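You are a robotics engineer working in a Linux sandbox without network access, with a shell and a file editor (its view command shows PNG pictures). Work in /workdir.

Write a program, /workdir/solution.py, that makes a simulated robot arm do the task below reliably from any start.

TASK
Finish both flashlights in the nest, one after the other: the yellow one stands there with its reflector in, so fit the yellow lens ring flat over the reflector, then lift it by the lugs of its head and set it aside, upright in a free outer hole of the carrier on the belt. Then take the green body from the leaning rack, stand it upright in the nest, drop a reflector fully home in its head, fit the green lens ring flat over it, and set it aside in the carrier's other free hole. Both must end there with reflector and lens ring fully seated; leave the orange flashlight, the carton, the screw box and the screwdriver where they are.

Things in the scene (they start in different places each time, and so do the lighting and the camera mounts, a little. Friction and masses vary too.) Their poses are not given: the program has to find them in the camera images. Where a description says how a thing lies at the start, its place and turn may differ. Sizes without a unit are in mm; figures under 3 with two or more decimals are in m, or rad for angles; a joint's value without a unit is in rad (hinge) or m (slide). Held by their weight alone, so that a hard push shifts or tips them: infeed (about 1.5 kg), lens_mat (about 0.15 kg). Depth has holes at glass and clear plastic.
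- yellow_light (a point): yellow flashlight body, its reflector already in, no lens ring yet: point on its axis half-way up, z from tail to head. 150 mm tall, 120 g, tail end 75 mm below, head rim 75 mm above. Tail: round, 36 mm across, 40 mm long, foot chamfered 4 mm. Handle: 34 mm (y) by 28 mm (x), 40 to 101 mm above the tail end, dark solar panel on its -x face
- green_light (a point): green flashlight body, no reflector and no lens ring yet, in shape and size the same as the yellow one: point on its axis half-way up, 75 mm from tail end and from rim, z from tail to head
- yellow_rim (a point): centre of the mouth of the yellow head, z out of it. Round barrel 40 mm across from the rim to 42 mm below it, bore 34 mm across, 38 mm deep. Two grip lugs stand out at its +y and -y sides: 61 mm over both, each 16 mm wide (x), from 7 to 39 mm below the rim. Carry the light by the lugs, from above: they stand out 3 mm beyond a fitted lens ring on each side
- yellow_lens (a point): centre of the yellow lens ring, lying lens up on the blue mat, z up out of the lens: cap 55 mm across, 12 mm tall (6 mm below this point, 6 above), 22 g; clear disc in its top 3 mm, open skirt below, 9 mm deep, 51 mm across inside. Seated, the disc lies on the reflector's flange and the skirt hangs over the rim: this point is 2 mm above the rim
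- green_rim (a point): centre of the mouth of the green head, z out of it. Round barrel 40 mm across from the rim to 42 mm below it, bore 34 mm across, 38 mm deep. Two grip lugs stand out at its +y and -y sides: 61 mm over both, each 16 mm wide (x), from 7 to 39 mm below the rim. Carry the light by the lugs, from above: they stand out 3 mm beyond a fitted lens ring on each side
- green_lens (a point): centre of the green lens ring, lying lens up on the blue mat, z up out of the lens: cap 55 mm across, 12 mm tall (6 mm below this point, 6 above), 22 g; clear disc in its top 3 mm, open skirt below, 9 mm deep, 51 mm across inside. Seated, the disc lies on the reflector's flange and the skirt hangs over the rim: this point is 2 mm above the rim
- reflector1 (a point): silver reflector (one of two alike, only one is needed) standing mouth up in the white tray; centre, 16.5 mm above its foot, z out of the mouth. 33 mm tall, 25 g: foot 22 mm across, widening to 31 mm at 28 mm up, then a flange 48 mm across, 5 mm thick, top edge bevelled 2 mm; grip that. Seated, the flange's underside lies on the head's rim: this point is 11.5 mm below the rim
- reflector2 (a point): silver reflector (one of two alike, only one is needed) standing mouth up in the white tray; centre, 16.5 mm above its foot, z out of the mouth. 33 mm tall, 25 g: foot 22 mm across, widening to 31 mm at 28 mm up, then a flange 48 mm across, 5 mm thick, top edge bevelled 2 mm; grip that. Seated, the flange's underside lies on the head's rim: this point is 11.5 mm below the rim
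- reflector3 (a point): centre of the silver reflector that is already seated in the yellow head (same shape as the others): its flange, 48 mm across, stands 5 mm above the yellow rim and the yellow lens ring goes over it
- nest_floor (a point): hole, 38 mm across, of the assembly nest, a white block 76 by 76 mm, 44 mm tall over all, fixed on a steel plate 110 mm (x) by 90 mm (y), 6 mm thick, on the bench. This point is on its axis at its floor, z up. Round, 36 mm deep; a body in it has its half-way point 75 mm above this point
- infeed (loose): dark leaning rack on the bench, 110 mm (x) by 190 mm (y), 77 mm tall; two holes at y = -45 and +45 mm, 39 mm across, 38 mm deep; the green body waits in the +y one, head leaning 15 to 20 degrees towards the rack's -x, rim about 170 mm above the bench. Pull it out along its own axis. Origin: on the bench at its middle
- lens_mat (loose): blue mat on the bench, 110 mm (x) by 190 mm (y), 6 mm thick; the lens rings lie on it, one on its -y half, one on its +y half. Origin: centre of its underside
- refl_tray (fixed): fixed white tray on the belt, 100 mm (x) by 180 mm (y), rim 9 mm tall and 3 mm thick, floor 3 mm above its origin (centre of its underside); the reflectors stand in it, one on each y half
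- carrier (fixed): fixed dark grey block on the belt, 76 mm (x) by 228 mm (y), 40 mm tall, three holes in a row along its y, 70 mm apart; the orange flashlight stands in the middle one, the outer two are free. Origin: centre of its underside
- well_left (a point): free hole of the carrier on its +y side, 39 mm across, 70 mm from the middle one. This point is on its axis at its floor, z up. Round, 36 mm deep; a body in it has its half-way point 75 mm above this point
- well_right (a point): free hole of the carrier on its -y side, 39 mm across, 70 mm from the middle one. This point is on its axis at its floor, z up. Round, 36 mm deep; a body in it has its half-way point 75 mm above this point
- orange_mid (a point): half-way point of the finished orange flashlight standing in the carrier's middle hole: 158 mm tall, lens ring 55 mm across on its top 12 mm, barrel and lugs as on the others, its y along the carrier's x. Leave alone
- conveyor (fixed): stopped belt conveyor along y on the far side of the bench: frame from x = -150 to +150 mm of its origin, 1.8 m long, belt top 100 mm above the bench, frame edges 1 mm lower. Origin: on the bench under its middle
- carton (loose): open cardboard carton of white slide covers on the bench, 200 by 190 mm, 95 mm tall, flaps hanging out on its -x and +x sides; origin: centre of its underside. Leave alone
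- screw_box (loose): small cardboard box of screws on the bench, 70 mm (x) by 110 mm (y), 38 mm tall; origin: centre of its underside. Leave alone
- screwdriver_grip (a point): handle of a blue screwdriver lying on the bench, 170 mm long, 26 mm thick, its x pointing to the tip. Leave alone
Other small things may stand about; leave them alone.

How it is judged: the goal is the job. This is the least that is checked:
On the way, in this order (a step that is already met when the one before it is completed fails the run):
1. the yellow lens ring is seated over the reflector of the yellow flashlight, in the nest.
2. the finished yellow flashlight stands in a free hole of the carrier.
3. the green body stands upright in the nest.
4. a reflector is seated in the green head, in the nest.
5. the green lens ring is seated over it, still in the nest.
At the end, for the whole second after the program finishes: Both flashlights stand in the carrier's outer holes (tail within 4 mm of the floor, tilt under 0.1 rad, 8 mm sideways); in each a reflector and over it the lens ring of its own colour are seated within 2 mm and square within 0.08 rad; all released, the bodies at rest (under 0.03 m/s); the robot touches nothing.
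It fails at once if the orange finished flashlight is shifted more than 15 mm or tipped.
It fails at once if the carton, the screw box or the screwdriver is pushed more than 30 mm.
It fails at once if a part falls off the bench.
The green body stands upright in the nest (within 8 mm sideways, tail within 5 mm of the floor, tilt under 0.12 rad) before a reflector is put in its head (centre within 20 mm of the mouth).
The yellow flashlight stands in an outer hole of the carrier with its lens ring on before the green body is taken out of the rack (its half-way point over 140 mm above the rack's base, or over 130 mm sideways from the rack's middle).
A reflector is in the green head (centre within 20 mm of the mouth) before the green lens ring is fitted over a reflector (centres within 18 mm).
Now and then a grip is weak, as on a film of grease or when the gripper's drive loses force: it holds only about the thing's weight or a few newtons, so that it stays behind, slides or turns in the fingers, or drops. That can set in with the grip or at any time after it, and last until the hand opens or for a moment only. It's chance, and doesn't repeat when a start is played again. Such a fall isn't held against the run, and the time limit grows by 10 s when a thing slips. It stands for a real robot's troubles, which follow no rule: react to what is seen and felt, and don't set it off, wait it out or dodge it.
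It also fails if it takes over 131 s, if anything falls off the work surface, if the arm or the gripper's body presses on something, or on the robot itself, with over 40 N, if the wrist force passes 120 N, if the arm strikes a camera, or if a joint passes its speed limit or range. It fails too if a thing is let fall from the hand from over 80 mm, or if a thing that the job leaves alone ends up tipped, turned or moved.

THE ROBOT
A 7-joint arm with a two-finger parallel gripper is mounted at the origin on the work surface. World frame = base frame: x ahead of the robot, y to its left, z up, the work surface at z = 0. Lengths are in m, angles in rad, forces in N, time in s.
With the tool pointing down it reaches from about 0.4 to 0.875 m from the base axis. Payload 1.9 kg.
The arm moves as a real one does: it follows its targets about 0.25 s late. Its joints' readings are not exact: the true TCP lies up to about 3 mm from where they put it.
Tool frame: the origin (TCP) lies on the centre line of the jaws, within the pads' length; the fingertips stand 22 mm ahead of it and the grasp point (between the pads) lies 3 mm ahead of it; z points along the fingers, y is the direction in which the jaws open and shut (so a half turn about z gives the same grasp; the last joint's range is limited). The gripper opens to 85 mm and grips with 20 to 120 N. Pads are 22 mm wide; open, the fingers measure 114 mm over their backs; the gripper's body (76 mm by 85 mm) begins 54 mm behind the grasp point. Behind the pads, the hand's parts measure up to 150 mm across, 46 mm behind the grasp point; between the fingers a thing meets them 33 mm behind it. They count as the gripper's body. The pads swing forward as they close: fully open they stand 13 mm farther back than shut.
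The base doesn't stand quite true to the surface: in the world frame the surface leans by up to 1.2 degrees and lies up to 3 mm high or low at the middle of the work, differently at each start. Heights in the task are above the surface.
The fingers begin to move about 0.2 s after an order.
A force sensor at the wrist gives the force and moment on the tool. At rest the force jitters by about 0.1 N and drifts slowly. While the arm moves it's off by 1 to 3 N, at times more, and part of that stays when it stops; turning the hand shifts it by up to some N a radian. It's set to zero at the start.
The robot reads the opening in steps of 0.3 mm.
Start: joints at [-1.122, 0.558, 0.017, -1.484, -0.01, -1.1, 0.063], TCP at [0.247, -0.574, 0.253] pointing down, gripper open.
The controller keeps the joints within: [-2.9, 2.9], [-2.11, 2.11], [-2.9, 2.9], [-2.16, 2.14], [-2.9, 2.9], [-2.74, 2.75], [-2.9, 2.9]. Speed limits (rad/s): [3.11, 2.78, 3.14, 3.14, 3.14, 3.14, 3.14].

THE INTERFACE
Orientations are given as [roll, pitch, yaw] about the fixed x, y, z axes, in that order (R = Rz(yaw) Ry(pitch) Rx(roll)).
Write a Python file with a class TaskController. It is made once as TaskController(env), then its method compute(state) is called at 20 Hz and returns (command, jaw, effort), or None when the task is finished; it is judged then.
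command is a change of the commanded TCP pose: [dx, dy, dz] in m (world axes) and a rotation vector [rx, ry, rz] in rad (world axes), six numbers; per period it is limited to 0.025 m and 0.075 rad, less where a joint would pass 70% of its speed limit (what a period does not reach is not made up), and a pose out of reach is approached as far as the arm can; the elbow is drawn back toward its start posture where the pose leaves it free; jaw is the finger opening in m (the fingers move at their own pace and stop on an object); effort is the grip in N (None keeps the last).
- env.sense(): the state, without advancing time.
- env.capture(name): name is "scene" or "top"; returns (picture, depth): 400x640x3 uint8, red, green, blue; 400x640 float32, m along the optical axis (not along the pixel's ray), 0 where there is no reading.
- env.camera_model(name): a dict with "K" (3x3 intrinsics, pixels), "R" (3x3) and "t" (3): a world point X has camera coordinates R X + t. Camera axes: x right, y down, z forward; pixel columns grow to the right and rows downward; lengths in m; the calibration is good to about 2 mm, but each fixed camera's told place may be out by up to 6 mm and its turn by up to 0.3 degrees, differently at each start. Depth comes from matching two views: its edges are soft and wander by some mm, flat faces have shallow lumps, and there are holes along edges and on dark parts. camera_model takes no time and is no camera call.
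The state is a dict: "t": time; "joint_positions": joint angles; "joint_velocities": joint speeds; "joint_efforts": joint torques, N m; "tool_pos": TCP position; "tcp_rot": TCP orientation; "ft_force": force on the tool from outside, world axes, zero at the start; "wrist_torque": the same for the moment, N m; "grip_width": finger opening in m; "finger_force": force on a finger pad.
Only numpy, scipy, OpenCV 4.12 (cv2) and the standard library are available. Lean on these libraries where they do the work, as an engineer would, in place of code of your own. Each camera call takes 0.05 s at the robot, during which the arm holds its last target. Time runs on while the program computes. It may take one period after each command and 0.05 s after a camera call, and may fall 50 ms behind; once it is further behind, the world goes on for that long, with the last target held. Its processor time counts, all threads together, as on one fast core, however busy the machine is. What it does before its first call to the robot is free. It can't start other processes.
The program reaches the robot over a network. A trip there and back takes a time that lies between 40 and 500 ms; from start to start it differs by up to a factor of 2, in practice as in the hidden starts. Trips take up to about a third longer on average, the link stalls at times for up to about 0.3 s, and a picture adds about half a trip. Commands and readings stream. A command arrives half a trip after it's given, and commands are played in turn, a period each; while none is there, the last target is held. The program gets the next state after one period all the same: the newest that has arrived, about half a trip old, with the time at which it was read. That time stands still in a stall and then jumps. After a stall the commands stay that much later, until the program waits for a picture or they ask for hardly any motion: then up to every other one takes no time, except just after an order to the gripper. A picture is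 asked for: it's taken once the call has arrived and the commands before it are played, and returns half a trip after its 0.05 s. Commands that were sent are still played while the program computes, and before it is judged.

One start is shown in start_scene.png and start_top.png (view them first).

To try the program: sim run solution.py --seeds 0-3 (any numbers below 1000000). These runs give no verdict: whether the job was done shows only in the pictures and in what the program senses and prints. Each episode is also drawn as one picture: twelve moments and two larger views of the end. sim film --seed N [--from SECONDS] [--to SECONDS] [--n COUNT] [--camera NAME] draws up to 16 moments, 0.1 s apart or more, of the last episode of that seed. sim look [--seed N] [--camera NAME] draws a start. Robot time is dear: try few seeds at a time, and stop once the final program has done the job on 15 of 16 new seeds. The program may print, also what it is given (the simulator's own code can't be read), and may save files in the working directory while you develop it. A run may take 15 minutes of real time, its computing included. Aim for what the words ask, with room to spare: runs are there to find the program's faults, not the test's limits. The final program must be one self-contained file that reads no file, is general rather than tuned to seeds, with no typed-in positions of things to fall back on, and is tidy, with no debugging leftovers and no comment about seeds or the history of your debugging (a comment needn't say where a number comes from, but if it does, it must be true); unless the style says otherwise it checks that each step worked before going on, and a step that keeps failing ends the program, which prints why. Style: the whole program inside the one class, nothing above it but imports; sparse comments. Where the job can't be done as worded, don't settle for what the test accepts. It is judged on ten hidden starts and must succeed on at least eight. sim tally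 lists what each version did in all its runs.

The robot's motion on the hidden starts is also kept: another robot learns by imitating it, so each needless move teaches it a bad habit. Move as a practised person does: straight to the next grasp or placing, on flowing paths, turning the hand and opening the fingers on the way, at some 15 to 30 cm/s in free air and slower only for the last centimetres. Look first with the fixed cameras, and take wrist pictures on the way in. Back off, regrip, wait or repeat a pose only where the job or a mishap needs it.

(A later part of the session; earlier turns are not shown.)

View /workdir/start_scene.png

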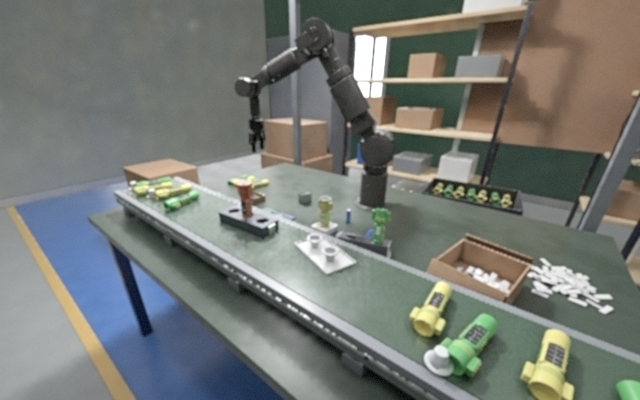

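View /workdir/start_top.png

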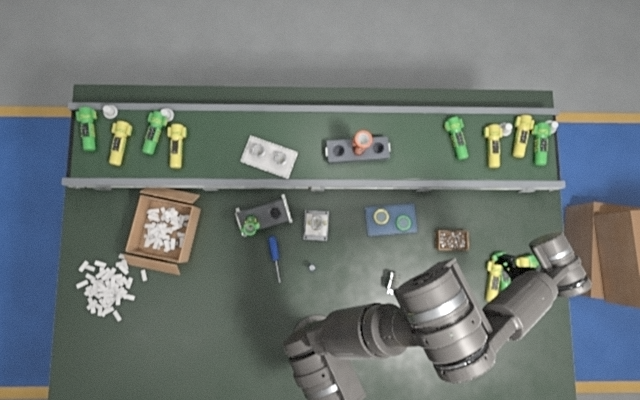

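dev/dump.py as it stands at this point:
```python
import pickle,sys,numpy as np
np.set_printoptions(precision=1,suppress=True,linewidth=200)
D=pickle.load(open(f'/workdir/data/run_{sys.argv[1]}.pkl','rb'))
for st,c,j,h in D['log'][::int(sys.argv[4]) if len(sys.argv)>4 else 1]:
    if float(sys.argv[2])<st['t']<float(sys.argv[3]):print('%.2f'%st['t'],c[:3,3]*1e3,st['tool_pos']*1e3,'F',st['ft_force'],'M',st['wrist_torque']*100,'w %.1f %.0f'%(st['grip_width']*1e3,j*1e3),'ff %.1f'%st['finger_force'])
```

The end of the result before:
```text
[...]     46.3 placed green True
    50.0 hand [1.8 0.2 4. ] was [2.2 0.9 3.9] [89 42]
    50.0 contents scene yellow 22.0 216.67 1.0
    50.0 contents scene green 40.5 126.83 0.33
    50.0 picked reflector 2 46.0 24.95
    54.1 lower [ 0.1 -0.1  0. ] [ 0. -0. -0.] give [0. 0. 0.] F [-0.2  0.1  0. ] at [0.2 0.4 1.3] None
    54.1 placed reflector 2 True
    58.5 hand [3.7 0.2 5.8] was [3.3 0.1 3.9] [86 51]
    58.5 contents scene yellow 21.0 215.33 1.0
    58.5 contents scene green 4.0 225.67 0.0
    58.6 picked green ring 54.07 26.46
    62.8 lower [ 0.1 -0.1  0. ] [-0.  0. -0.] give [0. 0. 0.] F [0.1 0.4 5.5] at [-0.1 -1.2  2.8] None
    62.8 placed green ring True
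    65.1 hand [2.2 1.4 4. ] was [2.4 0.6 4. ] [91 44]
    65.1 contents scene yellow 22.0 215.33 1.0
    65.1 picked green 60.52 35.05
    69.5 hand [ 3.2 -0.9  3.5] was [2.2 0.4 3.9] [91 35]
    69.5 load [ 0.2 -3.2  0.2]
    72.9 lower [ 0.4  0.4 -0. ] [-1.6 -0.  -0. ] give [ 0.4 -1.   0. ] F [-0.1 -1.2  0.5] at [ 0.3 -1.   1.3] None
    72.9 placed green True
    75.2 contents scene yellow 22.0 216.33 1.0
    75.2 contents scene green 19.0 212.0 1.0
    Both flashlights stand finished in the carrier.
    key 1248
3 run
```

```bash
cd /workdir && echo 34 green; python3 dev/dump.py 5813 25.2 28; echo 38 green edge;  python3 dev/dump.py 1248 39.2 42
```

```bash
cd /workdir && echo 35 ring; python3 dev/dump.py 4685 15 16.8;python3 dev/dump.py 4685 18.9 20.2; echo 38 ring;  python3 dev/dump.py 1248 14.8 16.4; python3 dev/dump.py 1248 62.2 63.5
```

```text
34 green
25.21 [375.3 319.2 156.5] [373.4 321.7 178.2] F [ 0.4 -0.2  0. ] M [-4.4 19.5 -1.3] w 78.0 78 ff 0.0
25.23 [375.3 319.2 156.5] [373.6 321.2 175.7] F [ 0.4 -0.  -0.3] M [-3.9 19.5 -1.6] w 78.0 56 ff 0.0
25.28 [375.3 319.2 156.5] [374.  320.4 171.2] F [ 0.3 -0.1 -0.3] M [-4.6 19.2 -0.8] w 78.0 56 ff 0.0
25.36 [375.3 319.2 156.5] [374.5 319.6 165.9] F [ 0.5 -0.2 -0.6] M [-3.6 19.6 -0.5] w 78.0 56 ff 0.0
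25.41 [375.3 319.2 156.5] [374.8 319.4 163.3] F [ 0.3 -0.1 -0.5] M [-3.3 18.4  0.4] w 78.0 56 ff 0.0
25.45 [375.3 319.2 156.5] [374.9 319.3 161.8] F [ 0.4 -0.2 -0.4] M [-3.9 19.2 -0.4] w 78.0 56 ff 0.0
25.50 [375.3 319.2 156.5] [375.  319.1 160.4] F [ 0.3 -0.1 -0. ] M [-3.6 18.5 -0.5] w 78.0 56 ff 0.0
25.53 [375.3 319.2 156.5] [375.  318.9 159.7] F [0.2 0.1 0. ] M [-3.  18.1 -0.5] w 78.0 56 ff 0.0
25.58 [375.3 319.2 157.1] [374.9 318.7 159. ] F [0.3 0.1 0.2] M [-2.7 19.7 -0.9] w 78.0 56 ff 0.0
25.65 [375.3 319.2 157.1] [374.7 318.4 158.3] F [0.4 0.1 0.2] M [-2.9 18.  -0.6] w 78.0 56 ff 0.0
26.16 [376.8 320.5 157.1] [373.  316.6 156.7] F [-0.6  3.2 11.9] M [ 96.4 -34.5  25.4] w 60.5 56 ff 35.0
26.21 [376.7 320.5 157.6] [372.9 316.5 156.7] F [-0.4  3.4 11.5] M [102.7 -38.5  26.4] w 60.5 56 ff 35.1
26.25 [376.3 320.4 158.6] [373.1 316.6 156.8] F [0.1 1.3 8. ] M [ 39.  -23.6   9. ] w 60.5 56 ff 35.9
26.30 [375.6 320.3 160.5] [373.2 316.6 156.8] F [-0.4  1.7  8.2] M [ 50.2 -17.3  12.8] w 60.5 56 ff 36.1
26.34 [374.7 320.2 163.2] [373.2 316.6 156.8] F [-0.5  1.7  8.9] M [ 51.8 -16.8  13.6] w 60.5 56 ff 36.1
26.39 [373.5 320.  166.6] [373.2 316.6 156.8] F [-0.6  1.6  8.8] M [ 46.8 -16.6  11.8] w 60.5 56 ff 36.1
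26.46 [372.2 319.8 170.3] [373.2 316.6 156.8] F [-0.6  1.6  8.4] M [ 46.8 -16.5  11.8] w 60.5 56 ff 36.2
26.51 [370.9 319.6 174.1] [373.2 316.6 156.8] F [-0.7  0.9  8.2] M [ 30.9 -14.5   8. ] w 60.5 56 ff 36.1
26.53 [369.6 319.4 177.9] [373.3 316.7 156.8] F [-1.1  0.3  8.9] M [ 10.4 -10.8   1.8] w 60.5 56 ff 36.2
26.58 [368.3 319.2 181.6] [373.6 316.8 156.9] F [-2.  -1.4 10.6] M [-33.4  -3.  -10.1] w 60.5 56 ff 36.4
26.65 [367.  319.  185.4] [374.  316.9 157. ] F [-1.5 -2.1  7.2] M [-60.9  12.5 -17.4] w 60.5 56 ff 36.3
26.70 [365.7 318.8 189.2] [373.9 316.8 157.1] F [-0.1 -0.6  0.8] M [-17.8  19.5  -4.5] w 60.3 56 ff 37.5
26.71 [364.4 318.6 193. ] [373.8 316.8 157.2] F [ 0.2 -0.4  0.1] M [-12.4  19.8  -4.3] w 60.3 56 ff 37.7
26.76 [362.5 318.4 198.6] [373.5 316.9 157.4] F [ 0.9  0.2 -1.5] M [-1.3 11.5  0.2] w 60.3 56 ff 38.0
26.81 [361.3 317.8 202.6] [373.2 317.  158.1] F [ 1.4  0.1 -1.8] M [-1.8  5.5 -1. ] w 60.3 56 ff 38.0
26.89 [360.6 316.2 208.5] [372.5 317.4 161.5] F [ 0.9 -0.3 -1.8] M [-3.4 19.3 -1.1] w 60.3 56 ff 38.0
26.93 [361.6 313.  215.3] [371.9 317.6 164.3] F [ 0.2  0.1 -1.8] M [-3.9 28.  -0.7] w 60.3 56 ff 38.0
26.98 [363.5 307.4 222.1] [371.2 318.  168.2] F [ 0.5 -0.6 -1.2] M [-4.3 26.  -1.3] w 60.3 56 ff 42.2
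27.03 [365.8 299.5 228.5] [370.4 318.2 172.5] F [ 0.9 -0.7 -0.9] M [-14.8  22.1  -3.8] w 60.8 56 ff 18.1
27.08 [368.1 289.4 234.5] [369.4 318.4 176.8] F [ 1.3 -0.7 -1.1] M [-24.9  19.1  -8.2] w 60.8 56 ff 11.0
27.14 [370.5 277.8 240.1] [368.2 318.4 181.7] F [ 0.8 -0.1 -1.2] M [-20.3  18.6  -6.3] w 60.8 56 ff 8.7
27.19 [373.5 265.  245.6] [367.  318.5 185.8] F [ 0.6 -0.1 -0.6] M [-6.9 18.5 -1.3] w 60.8 56 ff 5.4
27.24 [375.9 254.9 249.9] [365.7 318.5 190.1] F [ 0.8  0.2 -0.8] M [-3.2 20.  -0.5] w 57.0 56 ff 0.0
27.29 [377.7 247.2 253.2] [364.4 318.2 194.4] F [ 0.5 -0.3 -0.5] M [-2.9 20.1 -0.5] w 56.2 56 ff 0.0
27.34 [378.9 242.1 255.4] [363.4 317.3 199.1] F [ 0.   0.3 -0.1] M [-2.5 21.8 -0.5] w 56.2 56 ff 0.0
27.39 [379.5 239.6 256.5] [362.7 315.8 204.3] F [ 0.9 -0.6 -1.1] M [-6.9 16.1 -2.4] w 56.2 56 ff 0.0
27.42 [379.5 239.6 256.8] [362.2 315.1 207. ] F [-0.6  1.2 -1.1] M [ 4.1 24.6  1.8] w 56.2 56 ff 0.0
27.47 [379.5 239.6 257.7] [362.3 311.8 213. ] F [-0.3  1.4 -0.9] M [ 4.8 24.2  1.9] w 56.2 56 ff 0.0
27.56 [379.5 239.6 259.8] [365.4 299.4 224.3] F [0.3 0.5 0.2] M [-1.2 18.1  0.4] w 56.2 56 ff 0.0
27.60 [379.5 239.6 263.1] [367.1 292.5 229.2] F [-0.3  0.2  0.1] M [-1.9 18.5 -0.8] w 56.2 56 ff 0.0
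27.62 [379.5 239.6 267.7] [368.2 288.3 232.1] F [0.6 0.8 0.2] M [-1.8 17.7  0. ] w 56.2 56 ff 0.0
27.68 [379.5 239.6 273.1] [370.7 279.6 237.8] F [ 0.4  0.5 -0.4] M [-2.1 15.5 -0.1] w 56.2 56 ff 0.0
27.71 [379.5 239.8 279. ] [372.3 273.7 241.3] F [0.8 0.8 0.2] M [-3.  14.2 -0.1] w 56.2 56 ff 0.0
27.76 [378.6 241.7 284.7] [374.5 265.2 246. ] F [ 0.5  0.3 -0. ] M [-6.1 14.1 -0.6] w 56.2 56 ff 0.0
27.84 [376.8 246.2 289.5] [377.1 253.7 252. ] F [ 0.4 -0.4 -0. ] M [-7.4 12.6 -1.5] w 56.2 56 ff 0.0
27.89 [374.  252.9 293.1] [378.  248.9 254.6] F [ 0.3 -0.6  0.2] M [-6.5 13.2 -1.5] w 56.2 78 ff 0.0
27.93 [370.5 261.6 295.5] [378.3 246.6 255.9] F [ 0.6 -0.2  0.1] M [-6.6 13.8 -0.9] w 56.2 78 ff 0.0
27.98 [366.3 271.7 296.8] [378.6 244.3 257.5] F [ 0.5 -0.   0.1] M [-4.7 14.2 -1.1] w 56.2 78 ff 0.0
38 green edge
39.27 [ 406.6 -116.   200.4] [ 407.1 -115.3  203. ] F [ 0.3 -0.1 -0.9] M [-10.4 -17.3   0.1] w 60.3 56 ff 38.0
39.32 [ 406.6 -116.1  198.7] [ 407.1 -115.3  203. ] F [ 0.2 -0.3 -1. ] M [-10.4 -17.6  -0.4] w 60.3 56 ff 38.0
39.35 [ 406.6 -116.1  196.9] [ 407.1 -115.3  203. ] F [ 0.3 -0.3 -1. ] M [-11.4 -17.8   0.7] w 60.3 56 ff 38.0
39.40 [ 406.6 -116.1  195.2] [ 407.1 -115.3  203. ] F [ 0.2 -0.2 -0.9] M [ -9.5 -17.2   0.4] w 60.3 56 ff 38.0
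39.45 [ 406.6 -116.1  193.4] [ 407.1 -115.3  203. ] F [ 0.1 -0.2 -1. ] M [-10.1 -17.6   0.4] w 60.3 56 ff 38.0
39.50 [ 406.6 -116.2  191.7] [ 407.1 -115.3  203. ] F [ 0.2  0.1 -1. ] M [ -7.8 -18.8  -0.4] w 60.3 56 ff 38.0
39.52 [ 406.6 -116.2  189.9] [ 407.1 -115.4  203. ] F [ 0.1 -0.2 -1. ] M [-10.  -18.8   0.6] w 60.3 56 ff 38.0
39.55 [ 406.6 -116.2  188.2] [ 407.  -115.6  203. ] F [ 0.2 -0.1 -1.1] M [-10.4 -18.3   0.1] w 60.3 56 ff 38.0
39.60 [ 406.6 -116.2  186.4] [ 406.8 -115.9  203.1] F [ 0.2 -0.2 -0.8] M [-11.1 -17.3   0.6] w 60.3 56 ff 38.0
39.65 [ 406.6 -116.3  184.7] [ 406.7 -116.1  203.1] F [ 0.1 -0.2 -0.9] M [ -9.9 -18.1   0.6] w 60.3 56 ff 38.0
39.73 [ 406.7 -116.3  183.4] [ 406.7 -116.2  203.1] F [ 0.2 -0.2 -0.9] M [-10.2 -17.4   0.4] w 60.3 56 ff 38.0
39.77 [ 406.7 -116.3  182.2] [ 406.7 -116.2  203.1] F [ 0.1 -0.1 -1.1] M [-10.  -18.6  -0.2] w 60.3 56 ff 38.0
39.83 [ 406.7 -116.3  180.9] [ 406.7 -116.2  203.1] F [-0.2 -0.1 -0.9] M [ -8.5 -12.8   0.5] w 60.3 56 ff 38.0
39.88 [ 406.7 -116.4  179.7] [ 407.1 -116.4  202.8] F [ 0.3 -0.5 -0.9] M [-10.4 -17.4  -0.3] w 60.3 56 ff 38.0
39.92 [ 406.7 -116.4  178.4] [ 407.3 -116.5  202.1] F [ 0.4 -0.3 -0.9] M [-11.2 -20.3   0.1] w 60.3 56 ff 38.0
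39.98 [ 406.7 -116.4  177.2] [ 406.9 -116.5  200.9] F [ 0.1  0.  -0.9] M [ -9.4 -17.    0.7] w 60.3 56 ff 38.0
40.02 [ 406.7 -116.4  175.9] [ 406.6 -116.5  199.6] F [ 0.1  0.  -1. ] M [-10.3 -16.6   2. ] w 60.3 56 ff 38.0
40.11 [ 406.8 -116.4  174.7] [ 406.6 -116.   197.1] F [ 0.3 -0.1 -0.8] M [ -9.5 -17.5   0.3] w 60.3 56 ff 38.0
40.16 [ 406.8 -116.5  173.4] [ 406.7 -116.   195.6] F [-0.1  0.1 -0.8] M [ -9.8 -17.2   0.6] w 60.3 56 ff 38.0
40.21 [ 406.8 -116.5  172.2] [ 406.7 -116.   194. ] F [-0.1 -0.3 -0.8] M [-10.3 -17.1   0.7] w 60.3 56 ff 38.0
40.24 [ 406.8 -116.5  171.5] [ 406.7 -116.   192.9] F [-0.  -0.1 -1. ] M [ -9.5 -17.3   0.2] w 60.3 56 ff 38.0
40.27 [ 406.8 -116.5  171.5] [ 406.7 -116.   192. ] F [ 0.3 -0.1 -0.9] M [ -9.3 -17.3   0. ] w 60.3 56 ff 38.0
40.32 [ 406.8 -116.5  171.5] [ 406.7 -116.   190.4] F [ 0.1 -0.2 -1.1] M [-10.4 -18.    0.6] w 60.3 56 ff 38.0
40.37 [ 406.8 -116.5  171.5] [ 406.7 -116.   188.7] F [ 0.3 -0.1 -1.1] M [-10.6 -17.4   0.7] w 60.3 56 ff 38.0
40.42 [ 406.8 -116.5  171.5] [ 406.8 -116.   187.2] F [ 0.2 -0.  -0.9] M [-10.  -17.4   0.3] w 60.3 56 ff 38.0
40.52 [ 406.8 -116.5  171.5] [ 406.8 -115.9  184.6] F [-0.  -0.1 -1.2] M [-10.2 -17.5   0.5] w 60.3 56 ff 38.0
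40.57 [ 406.8 -116.5  171.5] [ 406.8 -115.9  183.5] F [ 0.1 -0.1 -1.2] M [-10.8 -17.2   0.5] w 60.3 56 ff 38.0
40.61 [ 406.8 -116.5  171.5] [ 406.9 -116.   182.6] F [ 0.  -0.1 -1.1] M [ -9.1 -17.   -0.5] w 60.3 56 ff 38.0
40.66 [ 406.8 -116.5  171.5] [ 406.9 -116.   181.5] F [-0.3 -0.1 -0.7] M [ -9.2 -16.5   0.6] w 60.3 56 ff 38.0
40.71 [ 406.8 -116.5  171.5] [ 407.  -116.   180.4] F [-0.   0.  -0.8] M [ -9.8 -17.6  -0.2] w 60.3 56 ff 38.0
40.76 [ 406.8 -116.5  171.5] [ 407.  -116.   179.2] F [ 0.1 -0.  -1. ] M [ -9.8 -17.6   0.2] w 60.3 56 ff 38.0
40.79 [ 406.8 -116.5  171.5] [ 407.  -116.   178.4] F [-0.7 -2.3  2.6] M [-61.3  15.6   9.7] w 60.3 56 ff 38.1
40.83 [ 406.6 -116.7  171.6] [ 406.9 -116.2  177.7] F [-2.2 -5.8  8.8] M [-144.3   78.6   26.2] w 60.3 56 ff 38.4
40.88 [ 406.4 -116.9  171.6] [ 406.7 -116.3  176.9] F [ -4.4 -11.1  19.3] M [-266.9  180.3   48.8] w 60.3 56 ff 39.1
40.92 [ 406.4 -116.9  171.8] [ 406.6 -116.5  176.5] F [ -4.1 -11.7  39.1] M [-213.8  229.1   51.1] w 60.3 56 ff 41.5
41.01 [ 406.4 -117.   172.8] [ 407.  -117.   175.9] F [ -3.4 -11.1  41.1] M [-186.1  229.9   42.9] w 60.3 56 ff 41.8
41.05 [ 406.4 -117.2  174.8] [ 407.1 -117.1  175.4] F [-5.4 -6.6  0. ] M [-233.1  125.3   35.8] w 60.3 56 ff 40.3
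41.05 [ 406.5 -117.6  178.2] [ 407.1 -117.1  175.4] F [-5.4 -6.6  0. ] M [-233.1  125.3   35.8] w 60.3 56 ff 40.3
41.16 [ 406.5 -118.   182.5] [ 406.3 -117.1  173.1] F [-2.6 -8.7  0.5] M [-259.8   77.5   35.4] w 60.3 56 ff 40.2
41.22 [ 406.6 -118.5  187.3] [ 406.3 -117.1  172.7] F [-2.5 -8.8  1.2] M [-256.8   76.1   36.2] w 60.3 56 ff 40.4
41.27 [ 406.6 -119.   191.9] [ 406.3 -117.1  172.5] F [-2.8 -8.8  1. ] M [-258.5   77.8   37.1] w 60.3 56 ff 40.4
41.32 [ 406.7 -119.4  195.8] [ 406.4 -117.1  172.5] F [-3.  -8.8  1. ] M [-264.5   83.4   37.2] w 60.3 56 ff 40.4
41.36 [ 406.7 -119.7  198.7] [ 406.4 -117.1  172.5] F [-2.9 -9.1  1.1] M [-267.3   86.1   38.4] w 60.3 56 ff 40.3
41.41 [ 406.7 -119.8  200.5] [ 406.4 -117.1  172.5] F [-3.1 -9.2  1.3] M [-269.1   87.3   39.1] w 60.3 56 ff 40.3
41.46 [ 406.8 -119.9  201.5] [ 406.4 -117.1  172.5] F [-3.1 -9.2  1.1] M [-269.6   88.8   38.8] w 60.3 56 ff 40.3
41.51 [ 406.8 -120.   201.8] [ 406.4 -117.1  172.5] F [-3.2 -9.3  1.3] M [-270.2   91.    39. ] w 60.3 56 ff 40.4
41.53 [ 406.8 -120.   201.9] [ 406.4 -117.1  172.5] F [-3.1 -9.4  1.2] M [-273.8   91.7   39.8] w 60.3 56 ff 40.3
41.58 [ 406.8 -120.   201.9] [ 406.4 -117.1  172.5] F [-3.2 -9.4  1.2] M [-275.2   91.7   39.9] w 60.3 56 ff 40.3
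41.63 [ 406.8 -120.   201.9] [ 406.4 -117.1  172.5] F [-3.3 -9.5  1.3] M [-276.9   92.3   39.5] w 60.3 56 ff 40.3
41.68 [ 406.8 -120.   201.9] [ 406.4 -117.1  172.5] F [-3.3 -9.3  1.1] M [-275.9   91.5   40. ] w 60.3 56 ff 40.3
41.76 [ 406.8 -120.   201.9] [ 406.3 -117.3  172.5] F [-0.7 -5.8 -2.3] M [-170.2   13.4   20.6] w 60.3 56 ff 40.3
41.81 [ 406.8 -120.   201.9] [ 405.2 -117.   173.1] F [ 0.8 -4.2 -2.2] M [-128.8  -44.4   12.2] w 60.3 56 ff 40.6
41.86 [ 406.8 -120.   201.9] [ 403.6 -116.4  174.7] F [ 2.6 -2.7 -2.5] M [-97.2 -95.5   4.1] w 60.3 56 ff 40.5
41.89 [ 406.8 -120.   201.9] [ 402.6 -116.   176.5] F [ 2.5 -2.  -2.4] M [ -76.1 -104.     2.3] w 60.3 56 ff 40.3
41.92 [ 406.8 -120.   201.9] [ 402.5 -115.8  179.1] F [ 1.8 -1.  -1.1] M [-31.3 -54.1   1.1] w 60.3 56 ff 40.5
41.98 [ 406.8 -120.   201.9] [ 402.7 -115.6  183.7] F [-0.8  0.5 -1.3] M [ -4.4 -15.3  -0.5] w 60.3 56 ff 40.4
```

```text
35 ring
15.03 [457.4 -63.3 182.1] [457.4 -63.3 205.8] F [-0.2 -0.  -0.2] M [-0.3  0.2  0.4] w 53.5 45 ff 26.3
15.08 [457.4 -63.3 180.8] [457.5 -63.3 205.3] F [-0.2  0.  -0.1] M [-0.5 -0.7 -0.3] w 53.5 45 ff 26.3
15.13 [457.4 -63.3 179.6] [457.7 -63.3 204.7] F [-0.3  0.2  0. ] M [ 0.1  0.  -0.7] w 53.5 45 ff 26.3
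15.18 [457.4 -63.2 178.3] [457.8 -63.3 204.1] F [-0.3  0.1 -0. ] M [ 0.4  0.9 -1.3] w 53.5 45 ff 26.3
15.24 [457.4 -63.2 177.1] [458.  -63.4 202.7] F [-0.4  0.3 -0.1] M [-0.2  0.4  0. ] w 53.5 45 ff 26.3
15.29 [457.4 -63.2 176.3] [457.9 -63.4 200.9] F [-0.2  0.3  0.1] M [ 0.7  1.7 -1.6] w 53.5 45 ff 26.3
15.34 [457.4 -63.2 176.3] [457.9 -63.5 198.8] F [-0.5  0.4  0.1] M [0.  1.6 0.1] w 53.5 45 ff 26.3
15.38 [457.4 -63.2 176.3] [457.8 -63.6 197.3] F [-0.4  0.2  0.3] M [-0.4  0.4  0. ] w 53.5 45 ff 26.3
15.43 [457.4 -63.2 176.3] [457.7 -63.6 195.1] F [-0.2  0.   0. ] M [ 0.   0.5 -1.1] w 53.5 45 ff 26.3
15.47 [457.4 -63.2 176.3] [457.6 -63.7 193.1] F [-0.3  0.1  0.1] M [ 1.   0.9 -0.4] w 53.5 45 ff 26.3
15.50 [457.4 -63.2 176.3] [457.5 -63.7 192.2] F [-0.2 -0.1  0.1] M [ 0.1 -0.4 -0.6] w 53.5 45 ff 26.3
15.52 [457.4 -63.2 176.3] [457.5 -63.7 191.6] F [-0.3  0.1 -0.1] M [ 0.7  0.1 -0.6] w 53.5 45 ff 26.3
15.57 [457.4 -63.2 176.3] [457.5 -63.7 190. ] F [ 0.1  0.2 -0. ] M [ 0.1  1.1 -0.4] w 53.5 45 ff 26.3
15.62 [457.4 -63.2 176.3] [457.4 -63.8 188.5] F [-0.2  0.2 -0. ] M [-0.6  0.5 -0.2] w 53.5 45 ff 26.3
15.68 [457.4 -63.2 176.3] [457.5 -63.8 186.9] F [-0.3  0.1 -0.3] M [ 0.9  0.7 -0.1] w 53.5 45 ff 26.3
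15.72 [457.4 -63.2 176.3] [457.5 -63.8 185.6] F [-0.6 -0.  -0.2] M [ 0.5  0.9 -1.2] w 53.5 45 ff 26.3
15.77 [457.4 -63.2 176.3] [457.5 -63.7 184.5] F [-0.2  0.1 -0.1] M [ 0.6  0.8 -0.4] w 53.5 45 ff 26.3
15.79 [457.4 -63.2 176.3] [457.5 -63.7 183.9] F [-0.5  0.4  1.2] M [ 2.2  0.3 -0.3] w 53.5 45 ff 26.5
15.84 [457.4 -63.2 176.3] [457.7 -63.8 182.8] F [-0.2  0.1  8.4] M [  8.5 -10.5  -1.1] w 53.5 45 ff 27.1
15.89 [457.4 -63.2 176.3] [458.1 -63.9 181.8] F [-0.   0.2 10.1] M [  9.3 -10.3  -1.8] w 53.5 45 ff 27.4
16.03 [457.4 -63.2 176.5] [458.3 -63.9 179.5] F [-0.2  0.1 11.8] M [  8.  -14.2  -1.8] w 53.5 45 ff 28.5
16.08 [457.5 -63.1 177.5] [458.4 -63.8 179. ] F [-0.2 -0.2 11.7] M [  6.2 -16.   -2.7] w 53.5 45 ff 28.6
16.13 [457.7 -63.  179.5] [458.4 -63.7 178.6] F [-0.1 -0.2 12.4] M [  6.  -19.7  -2.1] w 53.5 45 ff 28.8
16.18 [458.1 -62.8 182.8] [458.4 -63.7 178.5] F [ 0.1 -0.  11.8] M [  2.7 -22.3  -2.1] w 53.5 45 ff 28.8
16.23 [458.6 -62.5 187.2] [458.5 -63.6 178.3] F [-0.2  0.  12.4] M [  5.8 -19.9  -2.4] w 53.5 45 ff 29.0
16.27 [459.2 -62.2 192. ] [458.5 -63.6 178.1] F [-0.1  0.2 13.3] M [  7.  -22.9  -2.9] w 53.5 45 ff 29.1
16.33 [459.7 -61.9 196.5] [458.5 -63.8 178. ] F [-0.1 -0.1 13.2] M [  5.1 -23.1  -2.1] w 53.5 45 ff 29.1
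16.38 [460.1 -61.6 200.2] [458.5 -63.8 177.8] F [ 0.  -0.1 13. ] M [  5.1 -21.9  -1.8] w 53.5 45 ff 29.2
16.44 [460.4 -61.4 203. ] [458.5 -63.8 177.7] F [-0.1 -0.4 14.6] M [  0.5 -21.9  -2.1] w 53.5 45 ff 29.4
16.49 [460.6 -61.3 204.7] [458.5 -63.9 177.7] F [-0.4 -0.3 16.4] M [  1.4 -19.4  -3.2] w 53.5 45 ff 29.6
16.54 [460.7 -61.3 205.5] [458.6 -63.9 177.6] F [-0.4 -0.3 18. ] M [  0.8 -16.9  -2.3] w 53.5 45 ff 29.7
16.57 [460.8 -61.3 205.8] [458.6 -64.  177.6] F [ 0.  -0.3 15.1] M [  3.3 -15.2  -2.8] w 53.5 45 ff 29.5
16.57 [460.8 -61.3 205.9] [458.6 -64.  177.6] F [ 0.  -0.3 15.1] M [  3.3 -15.2  -2.8] w 53.5 45 ff 29.5
16.60 [460.8 -61.3 205.9] [458.5 -64.  177.5] F [-0.5 -0.2 18. ] M [ -0.3 -11.7  -2.2] w 53.5 45 ff 29.9
16.65 [460.8 -61.3 205.9] [458.5 -64.  177.4] F [-0.5 -0.4 20.1] M [-0.6 -9.  -2.1] w 53.5 45 ff 30.1
16.70 [460.8 -61.3 205.9] [458.6 -64.1 177.4] F [-0.8 -0.2 21.2] M [ 0.5 -6.2 -3.4] w 53.5 45 ff 30.1
18.95 [460.9 -61.3 178.3] [462.1 -61.9 198.8] F [-0.  -0.   0.1] M [ 0.2  0.7 -0.5] w 53.5 45 ff 28.1
19.01 [460.8 -61.3 177.1] [461.7 -62.1 196.1] F [-0.2  0.  -0.1] M [-1.1  1.  -1.1] w 53.5 45 ff 28.1
19.06 [460.8 -61.3 176.2] [461.5 -62.1 194. ] F [-0.3  0.4 -0.3] M [-0.3  1.1 -0.5] w 53.5 45 ff 28.1
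19.11 [460.8 -61.3 176. ] [461.3 -62.2 192.2] F [-0.6  0.3  0.1] M [ 0.3  1.9 -0.1] w 53.5 45 ff 28.1
19.13 [460.8 -61.3 176. ] [461.3 -62.3 191.3] F [-0.3  0.4 -0.1] M [-0.2  1.3 -0.9] w 53.5 45 ff 28.1
19.18 [460.8 -61.3 176. ] [461.2 -62.3 189.8] F [-0.3 -0.1 -0.3] M [-0.8  0.9 -0.2] w 53.5 45 ff 28.1
19.23 [460.8 -61.3 176. ] [461.1 -62.4 188.4] F [-0.4  0.1 -0.2] M [-0.1  0.1 -0.4] w 53.5 45 ff 28.1
19.29 [460.8 -61.3 176. ] [461.1 -62.4 186.8] F [-0.2  0.2 -0.4] M [ 0.   1.2 -0.6] w 53.5 45 ff 28.1
19.34 [460.8 -61.3 176. ] [461.1 -62.4 185.5] F [-0.2  0.3 -0.3] M [-0.4  0.3 -0.4] w 53.5 45 ff 28.1
19.42 [460.8 -61.3 176. ] [461.  -62.5 183.6] F [-0.2  0.1 -0.2] M [-0.3 -0.  -0.3] w 53.5 45 ff 28.1
19.47 [460.8 -61.3 176. ] [461.  -62.5 182.3] F [-0.2 -0.1 -0.4] M [ 0.5 -0.6 -0.4] w 53.5 45 ff 28.1
19.51 [460.8 -61.3 176. ] [461.  -62.6 181.3] F [-0.4 -0.1 -0.2] M [ 1.3  2.7 -0.2] w 53.5 45 ff 28.1
19.52 [460.8 -61.3 176. ] [460.9 -62.6 180.9] F [-0.2  0.1 -0.1] M [ 0.1  1.7 -0.6] w 53.5 45 ff 28.1
19.57 [460.8 -61.3 176. ] [460.9 -62.3 179.8] F [-0.3  0.  -0.4] M [-0.1  1.2  0.5] w 53.5 45 ff 28.1
19.62 [460.8 -61.3 176. ] [460.9 -62.1 178.8] F [-0.5  0.1 -0.2] M [ 0.4  1.2 -0.1] w 53.5 45 ff 28.1
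19.72 [460.8 -61.3 176. ] [460.9 -61.9 177.9] F [-0.4  0.3  1.9] M [1.  6.6 0.2] w 53.5 78 ff 28.3
19.77 [460.8 -61.3 176. ] [460.9 -61.9 177.7] F [-0.7  0.3  4.5] M [ 0.4 15.7  0.5] w 53.5 78 ff 28.5
19.77 [460.8 -61.3 176. ] [460.9 -61.9 177.7] F [-0.8  0.2  4.8] M [ 0.  17.6  0.4] w 53.5 78 ff 28.6
19.82 [460.8 -61.3 176. ] [461.  -61.9 177.6] F [-1. -0.  6.] M [-1.4 21.5  0.7] w 53.5 78 ff 28.7
19.87 [460.8 -61.3 176. ] [461.  -61.9 177.5] F [-1.4  0.1  7.6] M [-2.4 27.5  0.9] w 53.5 78 ff 28.8
19.96 [460.8 -61.3 176. ] [461.1 -61.8 177.4] F [-1.5 -0.1  9.9] M [-4.2 36.9  2.3] w 53.5 78 ff 29.1
20.01 [460.8 -61.3 176. ] [461.1 -61.8 177.4] F [-1.4 -0.1 10.9] M [-6.2 39.2  2.2] w 53.5 78 ff 29.2
20.04 [460.8 -61.3 175.7] [461.1 -61.8 177.3] F [-1.7 -0.1 11.5] M [-6.9 42.4  1.9] w 53.5 78 ff 29.2
20.07 [460.8 -61.3 174.8] [461.1 -61.8 177.3] F [-1.8 -0.  12.2] M [-8.4 44.   3.2] w 53.5 78 ff 29.3
20.12 [460.6 -61.3 172.7] [461.1 -61.7 177.3] F [-1.8 -0.3 12.5] M [-11.6  45.8   2.4] w 53.5 78 ff 29.3
20.18 [460.4 -61.3 169.6] [461.1 -61.7 177.1] F [-1.  -0.3  6.9] M [-15.9  27.1  -0.3] w 53.5 78 ff 28.8
38 ring
14.82 [ 404.4 -114.6  180.5] [ 405.8 -114.8  205.4] F [0.3 0.1 0.2] M [ 0.4  1.2 -0.4] w 54.1 45 ff 26.4
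14.82 [ 404.4 -114.7  179.3] [ 405.8 -114.8  205.4] F [0.3 0.1 0.2] M [ 0.4  1.2 -0.4] w 54.1 45 ff 26.4
14.83 [ 404.4 -114.7  178.5] [ 406.1 -114.8  205. ] F [0.2 0.2 0.1] M [ 1.7  1.2 -0.2] w 54.1 45 ff 26.4
14.88 [ 404.4 -114.7  178.5] [ 406.9 -115.   203.7] F [0.2 0.1 0.1] M [1.4 1.2 0.8] w 54.1 45 ff 26.4
14.93 [ 404.4 -114.7  178.5] [ 407.7 -115.2  202.4] F [0.2 0.1 0. ] M [1.  0.9 0.4] w 54.1 45 ff 26.4
14.98 [ 404.4 -114.7  178.5] [ 407.9 -115.3  200.8] F [ 0.4 -0.  -0.1] M [ 0.4 -2.1 -0.1] w 54.1 45 ff 26.4
15.13 [ 404.4 -114.7  178.5] [ 405.8 -115.   194.8] F [ 0.2  0.1 -0.2] M [ 1.3  1.4 -0.8] w 54.1 45 ff 26.4
15.19 [ 404.4 -114.7  178.5] [ 405.4 -115.   192.8] F [ 0.3 -0.2  0. ] M [ 0.7  1.1 -1. ] w 54.1 45 ff 26.4
15.24 [ 404.4 -114.7  178.5] [ 405.2 -115.   191.3] F [ 0.2 -0.1 -0.2] M [ 1.6  2.1 -0.6] w 54.1 45 ff 26.4
15.29 [ 404.4 -114.7  178.5] [ 405.  -114.9  190. ] F [ 0.3 -0.2  0.1] M [ 1.   1.3 -1.4] w 54.1 45 ff 26.4
15.34 [ 404.4 -114.7  178.5] [ 404.9 -114.9  188.8] F [ 0.1  0.1 -0. ] M [ 1.2  1.6 -1.3] w 54.1 45 ff 26.4
15.40 [ 404.4 -114.7  178.5] [ 404.8 -114.9  187.4] F [ 0.3 -0.4  0. ] M [ 0.4  1.  -1.3] w 54.1 45 ff 26.4
15.45 [ 404.4 -114.7  178.5] [ 404.8 -114.9  186.2] F [ 0.3 -0.   0.2] M [2.1 0.9 0.1] w 54.1 45 ff 26.4
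15.50 [ 404.4 -114.7  178.5] [ 404.8 -115.   184.9] F [0.4 0.1 2.5] M [ 2.9  5.7 -0.4] w 54.1 45 ff 26.6
15.55 [ 404.4 -114.7  178.5] [ 404.8 -115.   183.8] F [ 0.2 -0.   3.8] M [6.6 8.9 0.1] w 54.1 45 ff 26.6
15.59 [ 404.4 -114.7  178.5] [ 404.8 -115.   182.9] F [0.1 0.3 5.1] M [10.8  9.1  0.2] w 54.1 45 ff 26.6
15.64 [ 404.4 -114.6  178.8] [ 404.8 -115.   181.9] F [-0.   0.2  5.6] M [ 9.8 10.2  0.1] w 54.1 45 ff 26.7
15.69 [ 404.3 -114.5  179.7] [ 404.7 -115.   181.2] F [-0.2 -0.   4.9] M [ 3.1 14.1  0.8] w 54.1 45 ff 26.6
15.73 [ 404.1 -114.3  181.7] [ 404.6 -115.   180.7] F [-0.6  0.1  4.7] M [10.5 22.6 -2. ] w 54.1 45 ff 26.5
15.73 [ 403.7 -114.   185.1] [ 404.6 -115.   180.7] F [-0.6  0.1  4.7] M [10.5 22.6 -2. ] w 54.1 45 ff 26.5
15.73 [ 403.3 -113.5  189.4] [ 404.6 -115.   180.7] F [-0.6  0.1  4.7] M [10.5 22.6 -2. ] w 54.1 45 ff 26.5
15.78 [ 402.7 -112.9  194.2] [ 404.5 -115.   180.2] F [ 0.1 -0.  -0.2] M [ 1.5  0.9 -0.7] w 54.1 45 ff 26.3
15.83 [ 402.3 -112.4  198.6] [ 404.4 -114.9  179.9] F [ 0.1  0.  -0. ] M [1.6 0.6 0.8] w 54.1 45 ff 26.3
15.88 [ 401.9 -112.   202.4] [ 404.4 -114.9  179.7] F [-0.4  0.   0.1] M [ 0.6  8.7 -0. ] w 54.1 45 ff 26.4
16.00 [ 401.6 -111.7  205.1] [ 404.4 -114.9  179.5] F [ 0.  -0.   0.1] M [1.9 3.4 1.5] w 54.1 45 ff 26.4
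16.05 [ 401.4 -111.5  206.8] [ 404.4 -114.9  179.5] F [ 0.  -0.1  0.2] M [ 2.6  3.4 -0.2] w 54.1 45 ff 26.4
16.14 [ 401.3 -111.4  207.6] [ 404.3 -114.9  179.4] F [ 0.1 -0.   0.2] M [1.5 2.7 0. ] w 54.1 45 ff 26.4
16.19 [ 401.3 -111.4  207.9] [ 404.3 -114.9  179.4] F [ 0.1 -0.1  0.2] M [ 1.7  4.  -0.4] w 54.1 45 ff 26.4
16.24 [ 401.2 -111.4  208. ] [ 404.3 -114.9  179.4] F [-0.   0.   0.1] M [2.3 3.1 0.2] w 54.1 45 ff 26.4
16.32 [ 401.2 -111.4  208. ] [ 404.2 -114.9  179.4] F [ 0.  -0.2  0.1] M [2.2 3.8 0.3] w 54.1 45 ff 26.4
16.38 [ 401.2 -111.4  208. ] [ 404.2 -114.9  179.4] F [-0.  0.  0.] M [1.2 2.5 0.2] w 54.1 45 ff 26.4
62.24 [ 403.7 -114.7  178.6] [ 404.3 -115.2  196. ] F [ 0.  -0.3  0.3] M [0.4 2.  0.1] w 54.1 45 ff 26.4
62.29 [ 403.7 -114.7  178.6] [ 404.1 -115.2  194.3] F [ 0.1 -0.1  0.2] M [0.8 2.3 0.5] w 54.1 45 ff 26.4
62.34 [ 403.7 -114.7  178.6] [ 403.9 -115.3  192.7] F [-0.1  0.   0. ] M [1.2 1.4 0.2] w 54.1 45 ff 26.4
62.42 [ 403.7 -114.7  178.6] [ 403.7 -115.4  190.5] F [-0.2 -0.1 -0.1] M [1.2 1.8 0.9] w 54.1 45 ff 26.4
62.47 [ 403.7 -114.7  178.6] [ 403.6 -115.5  189.1] F [-0.1 -0.2  0.2] M [0.7 1.9 0.1] w 54.1 45 ff 26.4
62.52 [ 403.7 -114.7  178.6] [ 403.6 -115.5  187.8] F [-0.1 -0.3 -0.2] M [1.8 1.4 0.1] w 54.1 45 ff 26.4
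62.57 [ 403.7 -114.7  178.6] [ 403.5 -115.6  186.5] F [ 0.1 -0.1 -0. ] M [0.5 1.7 0.5] w 54.1 45 ff 26.4
62.62 [ 403.7 -114.7  178.6] [ 403.5 -115.6  185.2] F [ 0.2 -0.2  1.9] M [3.7 4.  0.4] w 54.1 45 ff 26.5
62.67 [ 403.7 -114.7  178.6] [ 403.5 -115.7  184.1] F [0.3 0.1 3.3] M [ 6.1  5.3 -0.5] w 54.1 45 ff 26.6
62.72 [ 403.7 -114.7  178.6] [ 403.6 -115.8  183. ] F [0.1 0.  4.7] M [ 8.9  7.7 -0.5] w 54.1 45 ff 26.7
62.77 [ 403.7 -114.7  178.6] [ 403.6 -115.8  181.9] F [0.1 0.2 5.9] M [12.4  5.7  1.2] w 54.1 78 ff 26.8
62.83 [ 403.7 -114.7  178.6] [ 403.6 -115.8  181.2] F [0.2 0.3 6.3] M [14.8  7.2 -0.2] w 54.1 78 ff 27.0
62.88 [ 403.7 -114.7  178.6] [ 403.5 -115.8  180.8] F [0.2 0.4 6.3] M [16.9 10.9 -0.6] w 54.1 78 ff 27.0
62.92 [ 403.7 -114.7  178.6] [ 403.5 -115.8  180.5] F [-0.4  0.6  6.2] M [18.7 22.3  0.7] w 54.1 78 ff 27.0
62.98 [ 403.7 -114.7  178.6] [ 403.3 -115.8  180.1] F [ 0.2 -0.2  0.1] M [ 0.5 -0.1  0.5] w 54.1 78 ff 26.4
63.02 [ 403.7 -114.7  178.6] [ 403.3 -115.8  179.9] F [ 0.1 -0.4  0.2] M [0.4 0.9 0.2] w 54.1 78 ff 26.4
63.08 [ 403.7 -114.7  178.6] [ 403.2 -115.8  179.7] F [ 0.3 -0.4  0.1] M [1.  0.1 0.9] w 54.1 78 ff 26.4
63.12 [ 403.7 -114.7  178.3] [ 403.1 -115.8  179.6] F [ 0.4 -0.2  0.3] M [1.1 2.5 0.7] w 54.1 78 ff 26.4
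63.17 [ 403.7 -114.7  177.3] [ 403.1 -115.8  179.6] F [ 0.  -0.1  0.1] M [2.8 3.6 0.1] w 54.1 78 ff 26.4
63.22 [ 403.7 -114.7  175.3] [ 403.1 -115.8  179.6] F [ 0.1 -0.1  0.3] M [ 1.9  2.1 -0. ] w 54.1 78 ff 26.4
63.27 [ 403.8 -114.8  172.2] [ 403.1 -115.8  179.6] F [ 0.  -0.2  0.3] M [1.5 3.3 0.4] w 54.1 78 ff 26.4
63.32 [ 403.9 -114.9  168.4] [ 403.1 -115.8  179.6] F [ 0.2 -0.2  0.4] M [2.3 2.8 0.1] w 54.1 78 ff 26.4
63.37 [ 404.  -115.   164.4] [ 403.4 -115.8  179.6] F [ 0.2 -0.5  0.3] M [ 1.3  2.9 -0.5] w 54.1 78 ff 26.4
63.42 [ 404.1 -115.1  160.4] [ 403.6 -115.5  179.6] F [ 0.2 -0.4  0.5] M [2.  3.5 0.6] w 54.1 78 ff 26.4
63.47 [ 404.2 -115.2  156.4] [ 403.7 -115.2  179.5] F [ 0.1 -0.2  0.6] M [0.3 1.8 0.5] w 56.5 78 ff 0.0
63.49 [ 404.2 -115.2  152.5] [ 403.7 -115.1  179.5] F [ 0.1 -0.1  0.7] M [ 1.7  1.8 -0. ] w 60.0 78 ff 0.0
```

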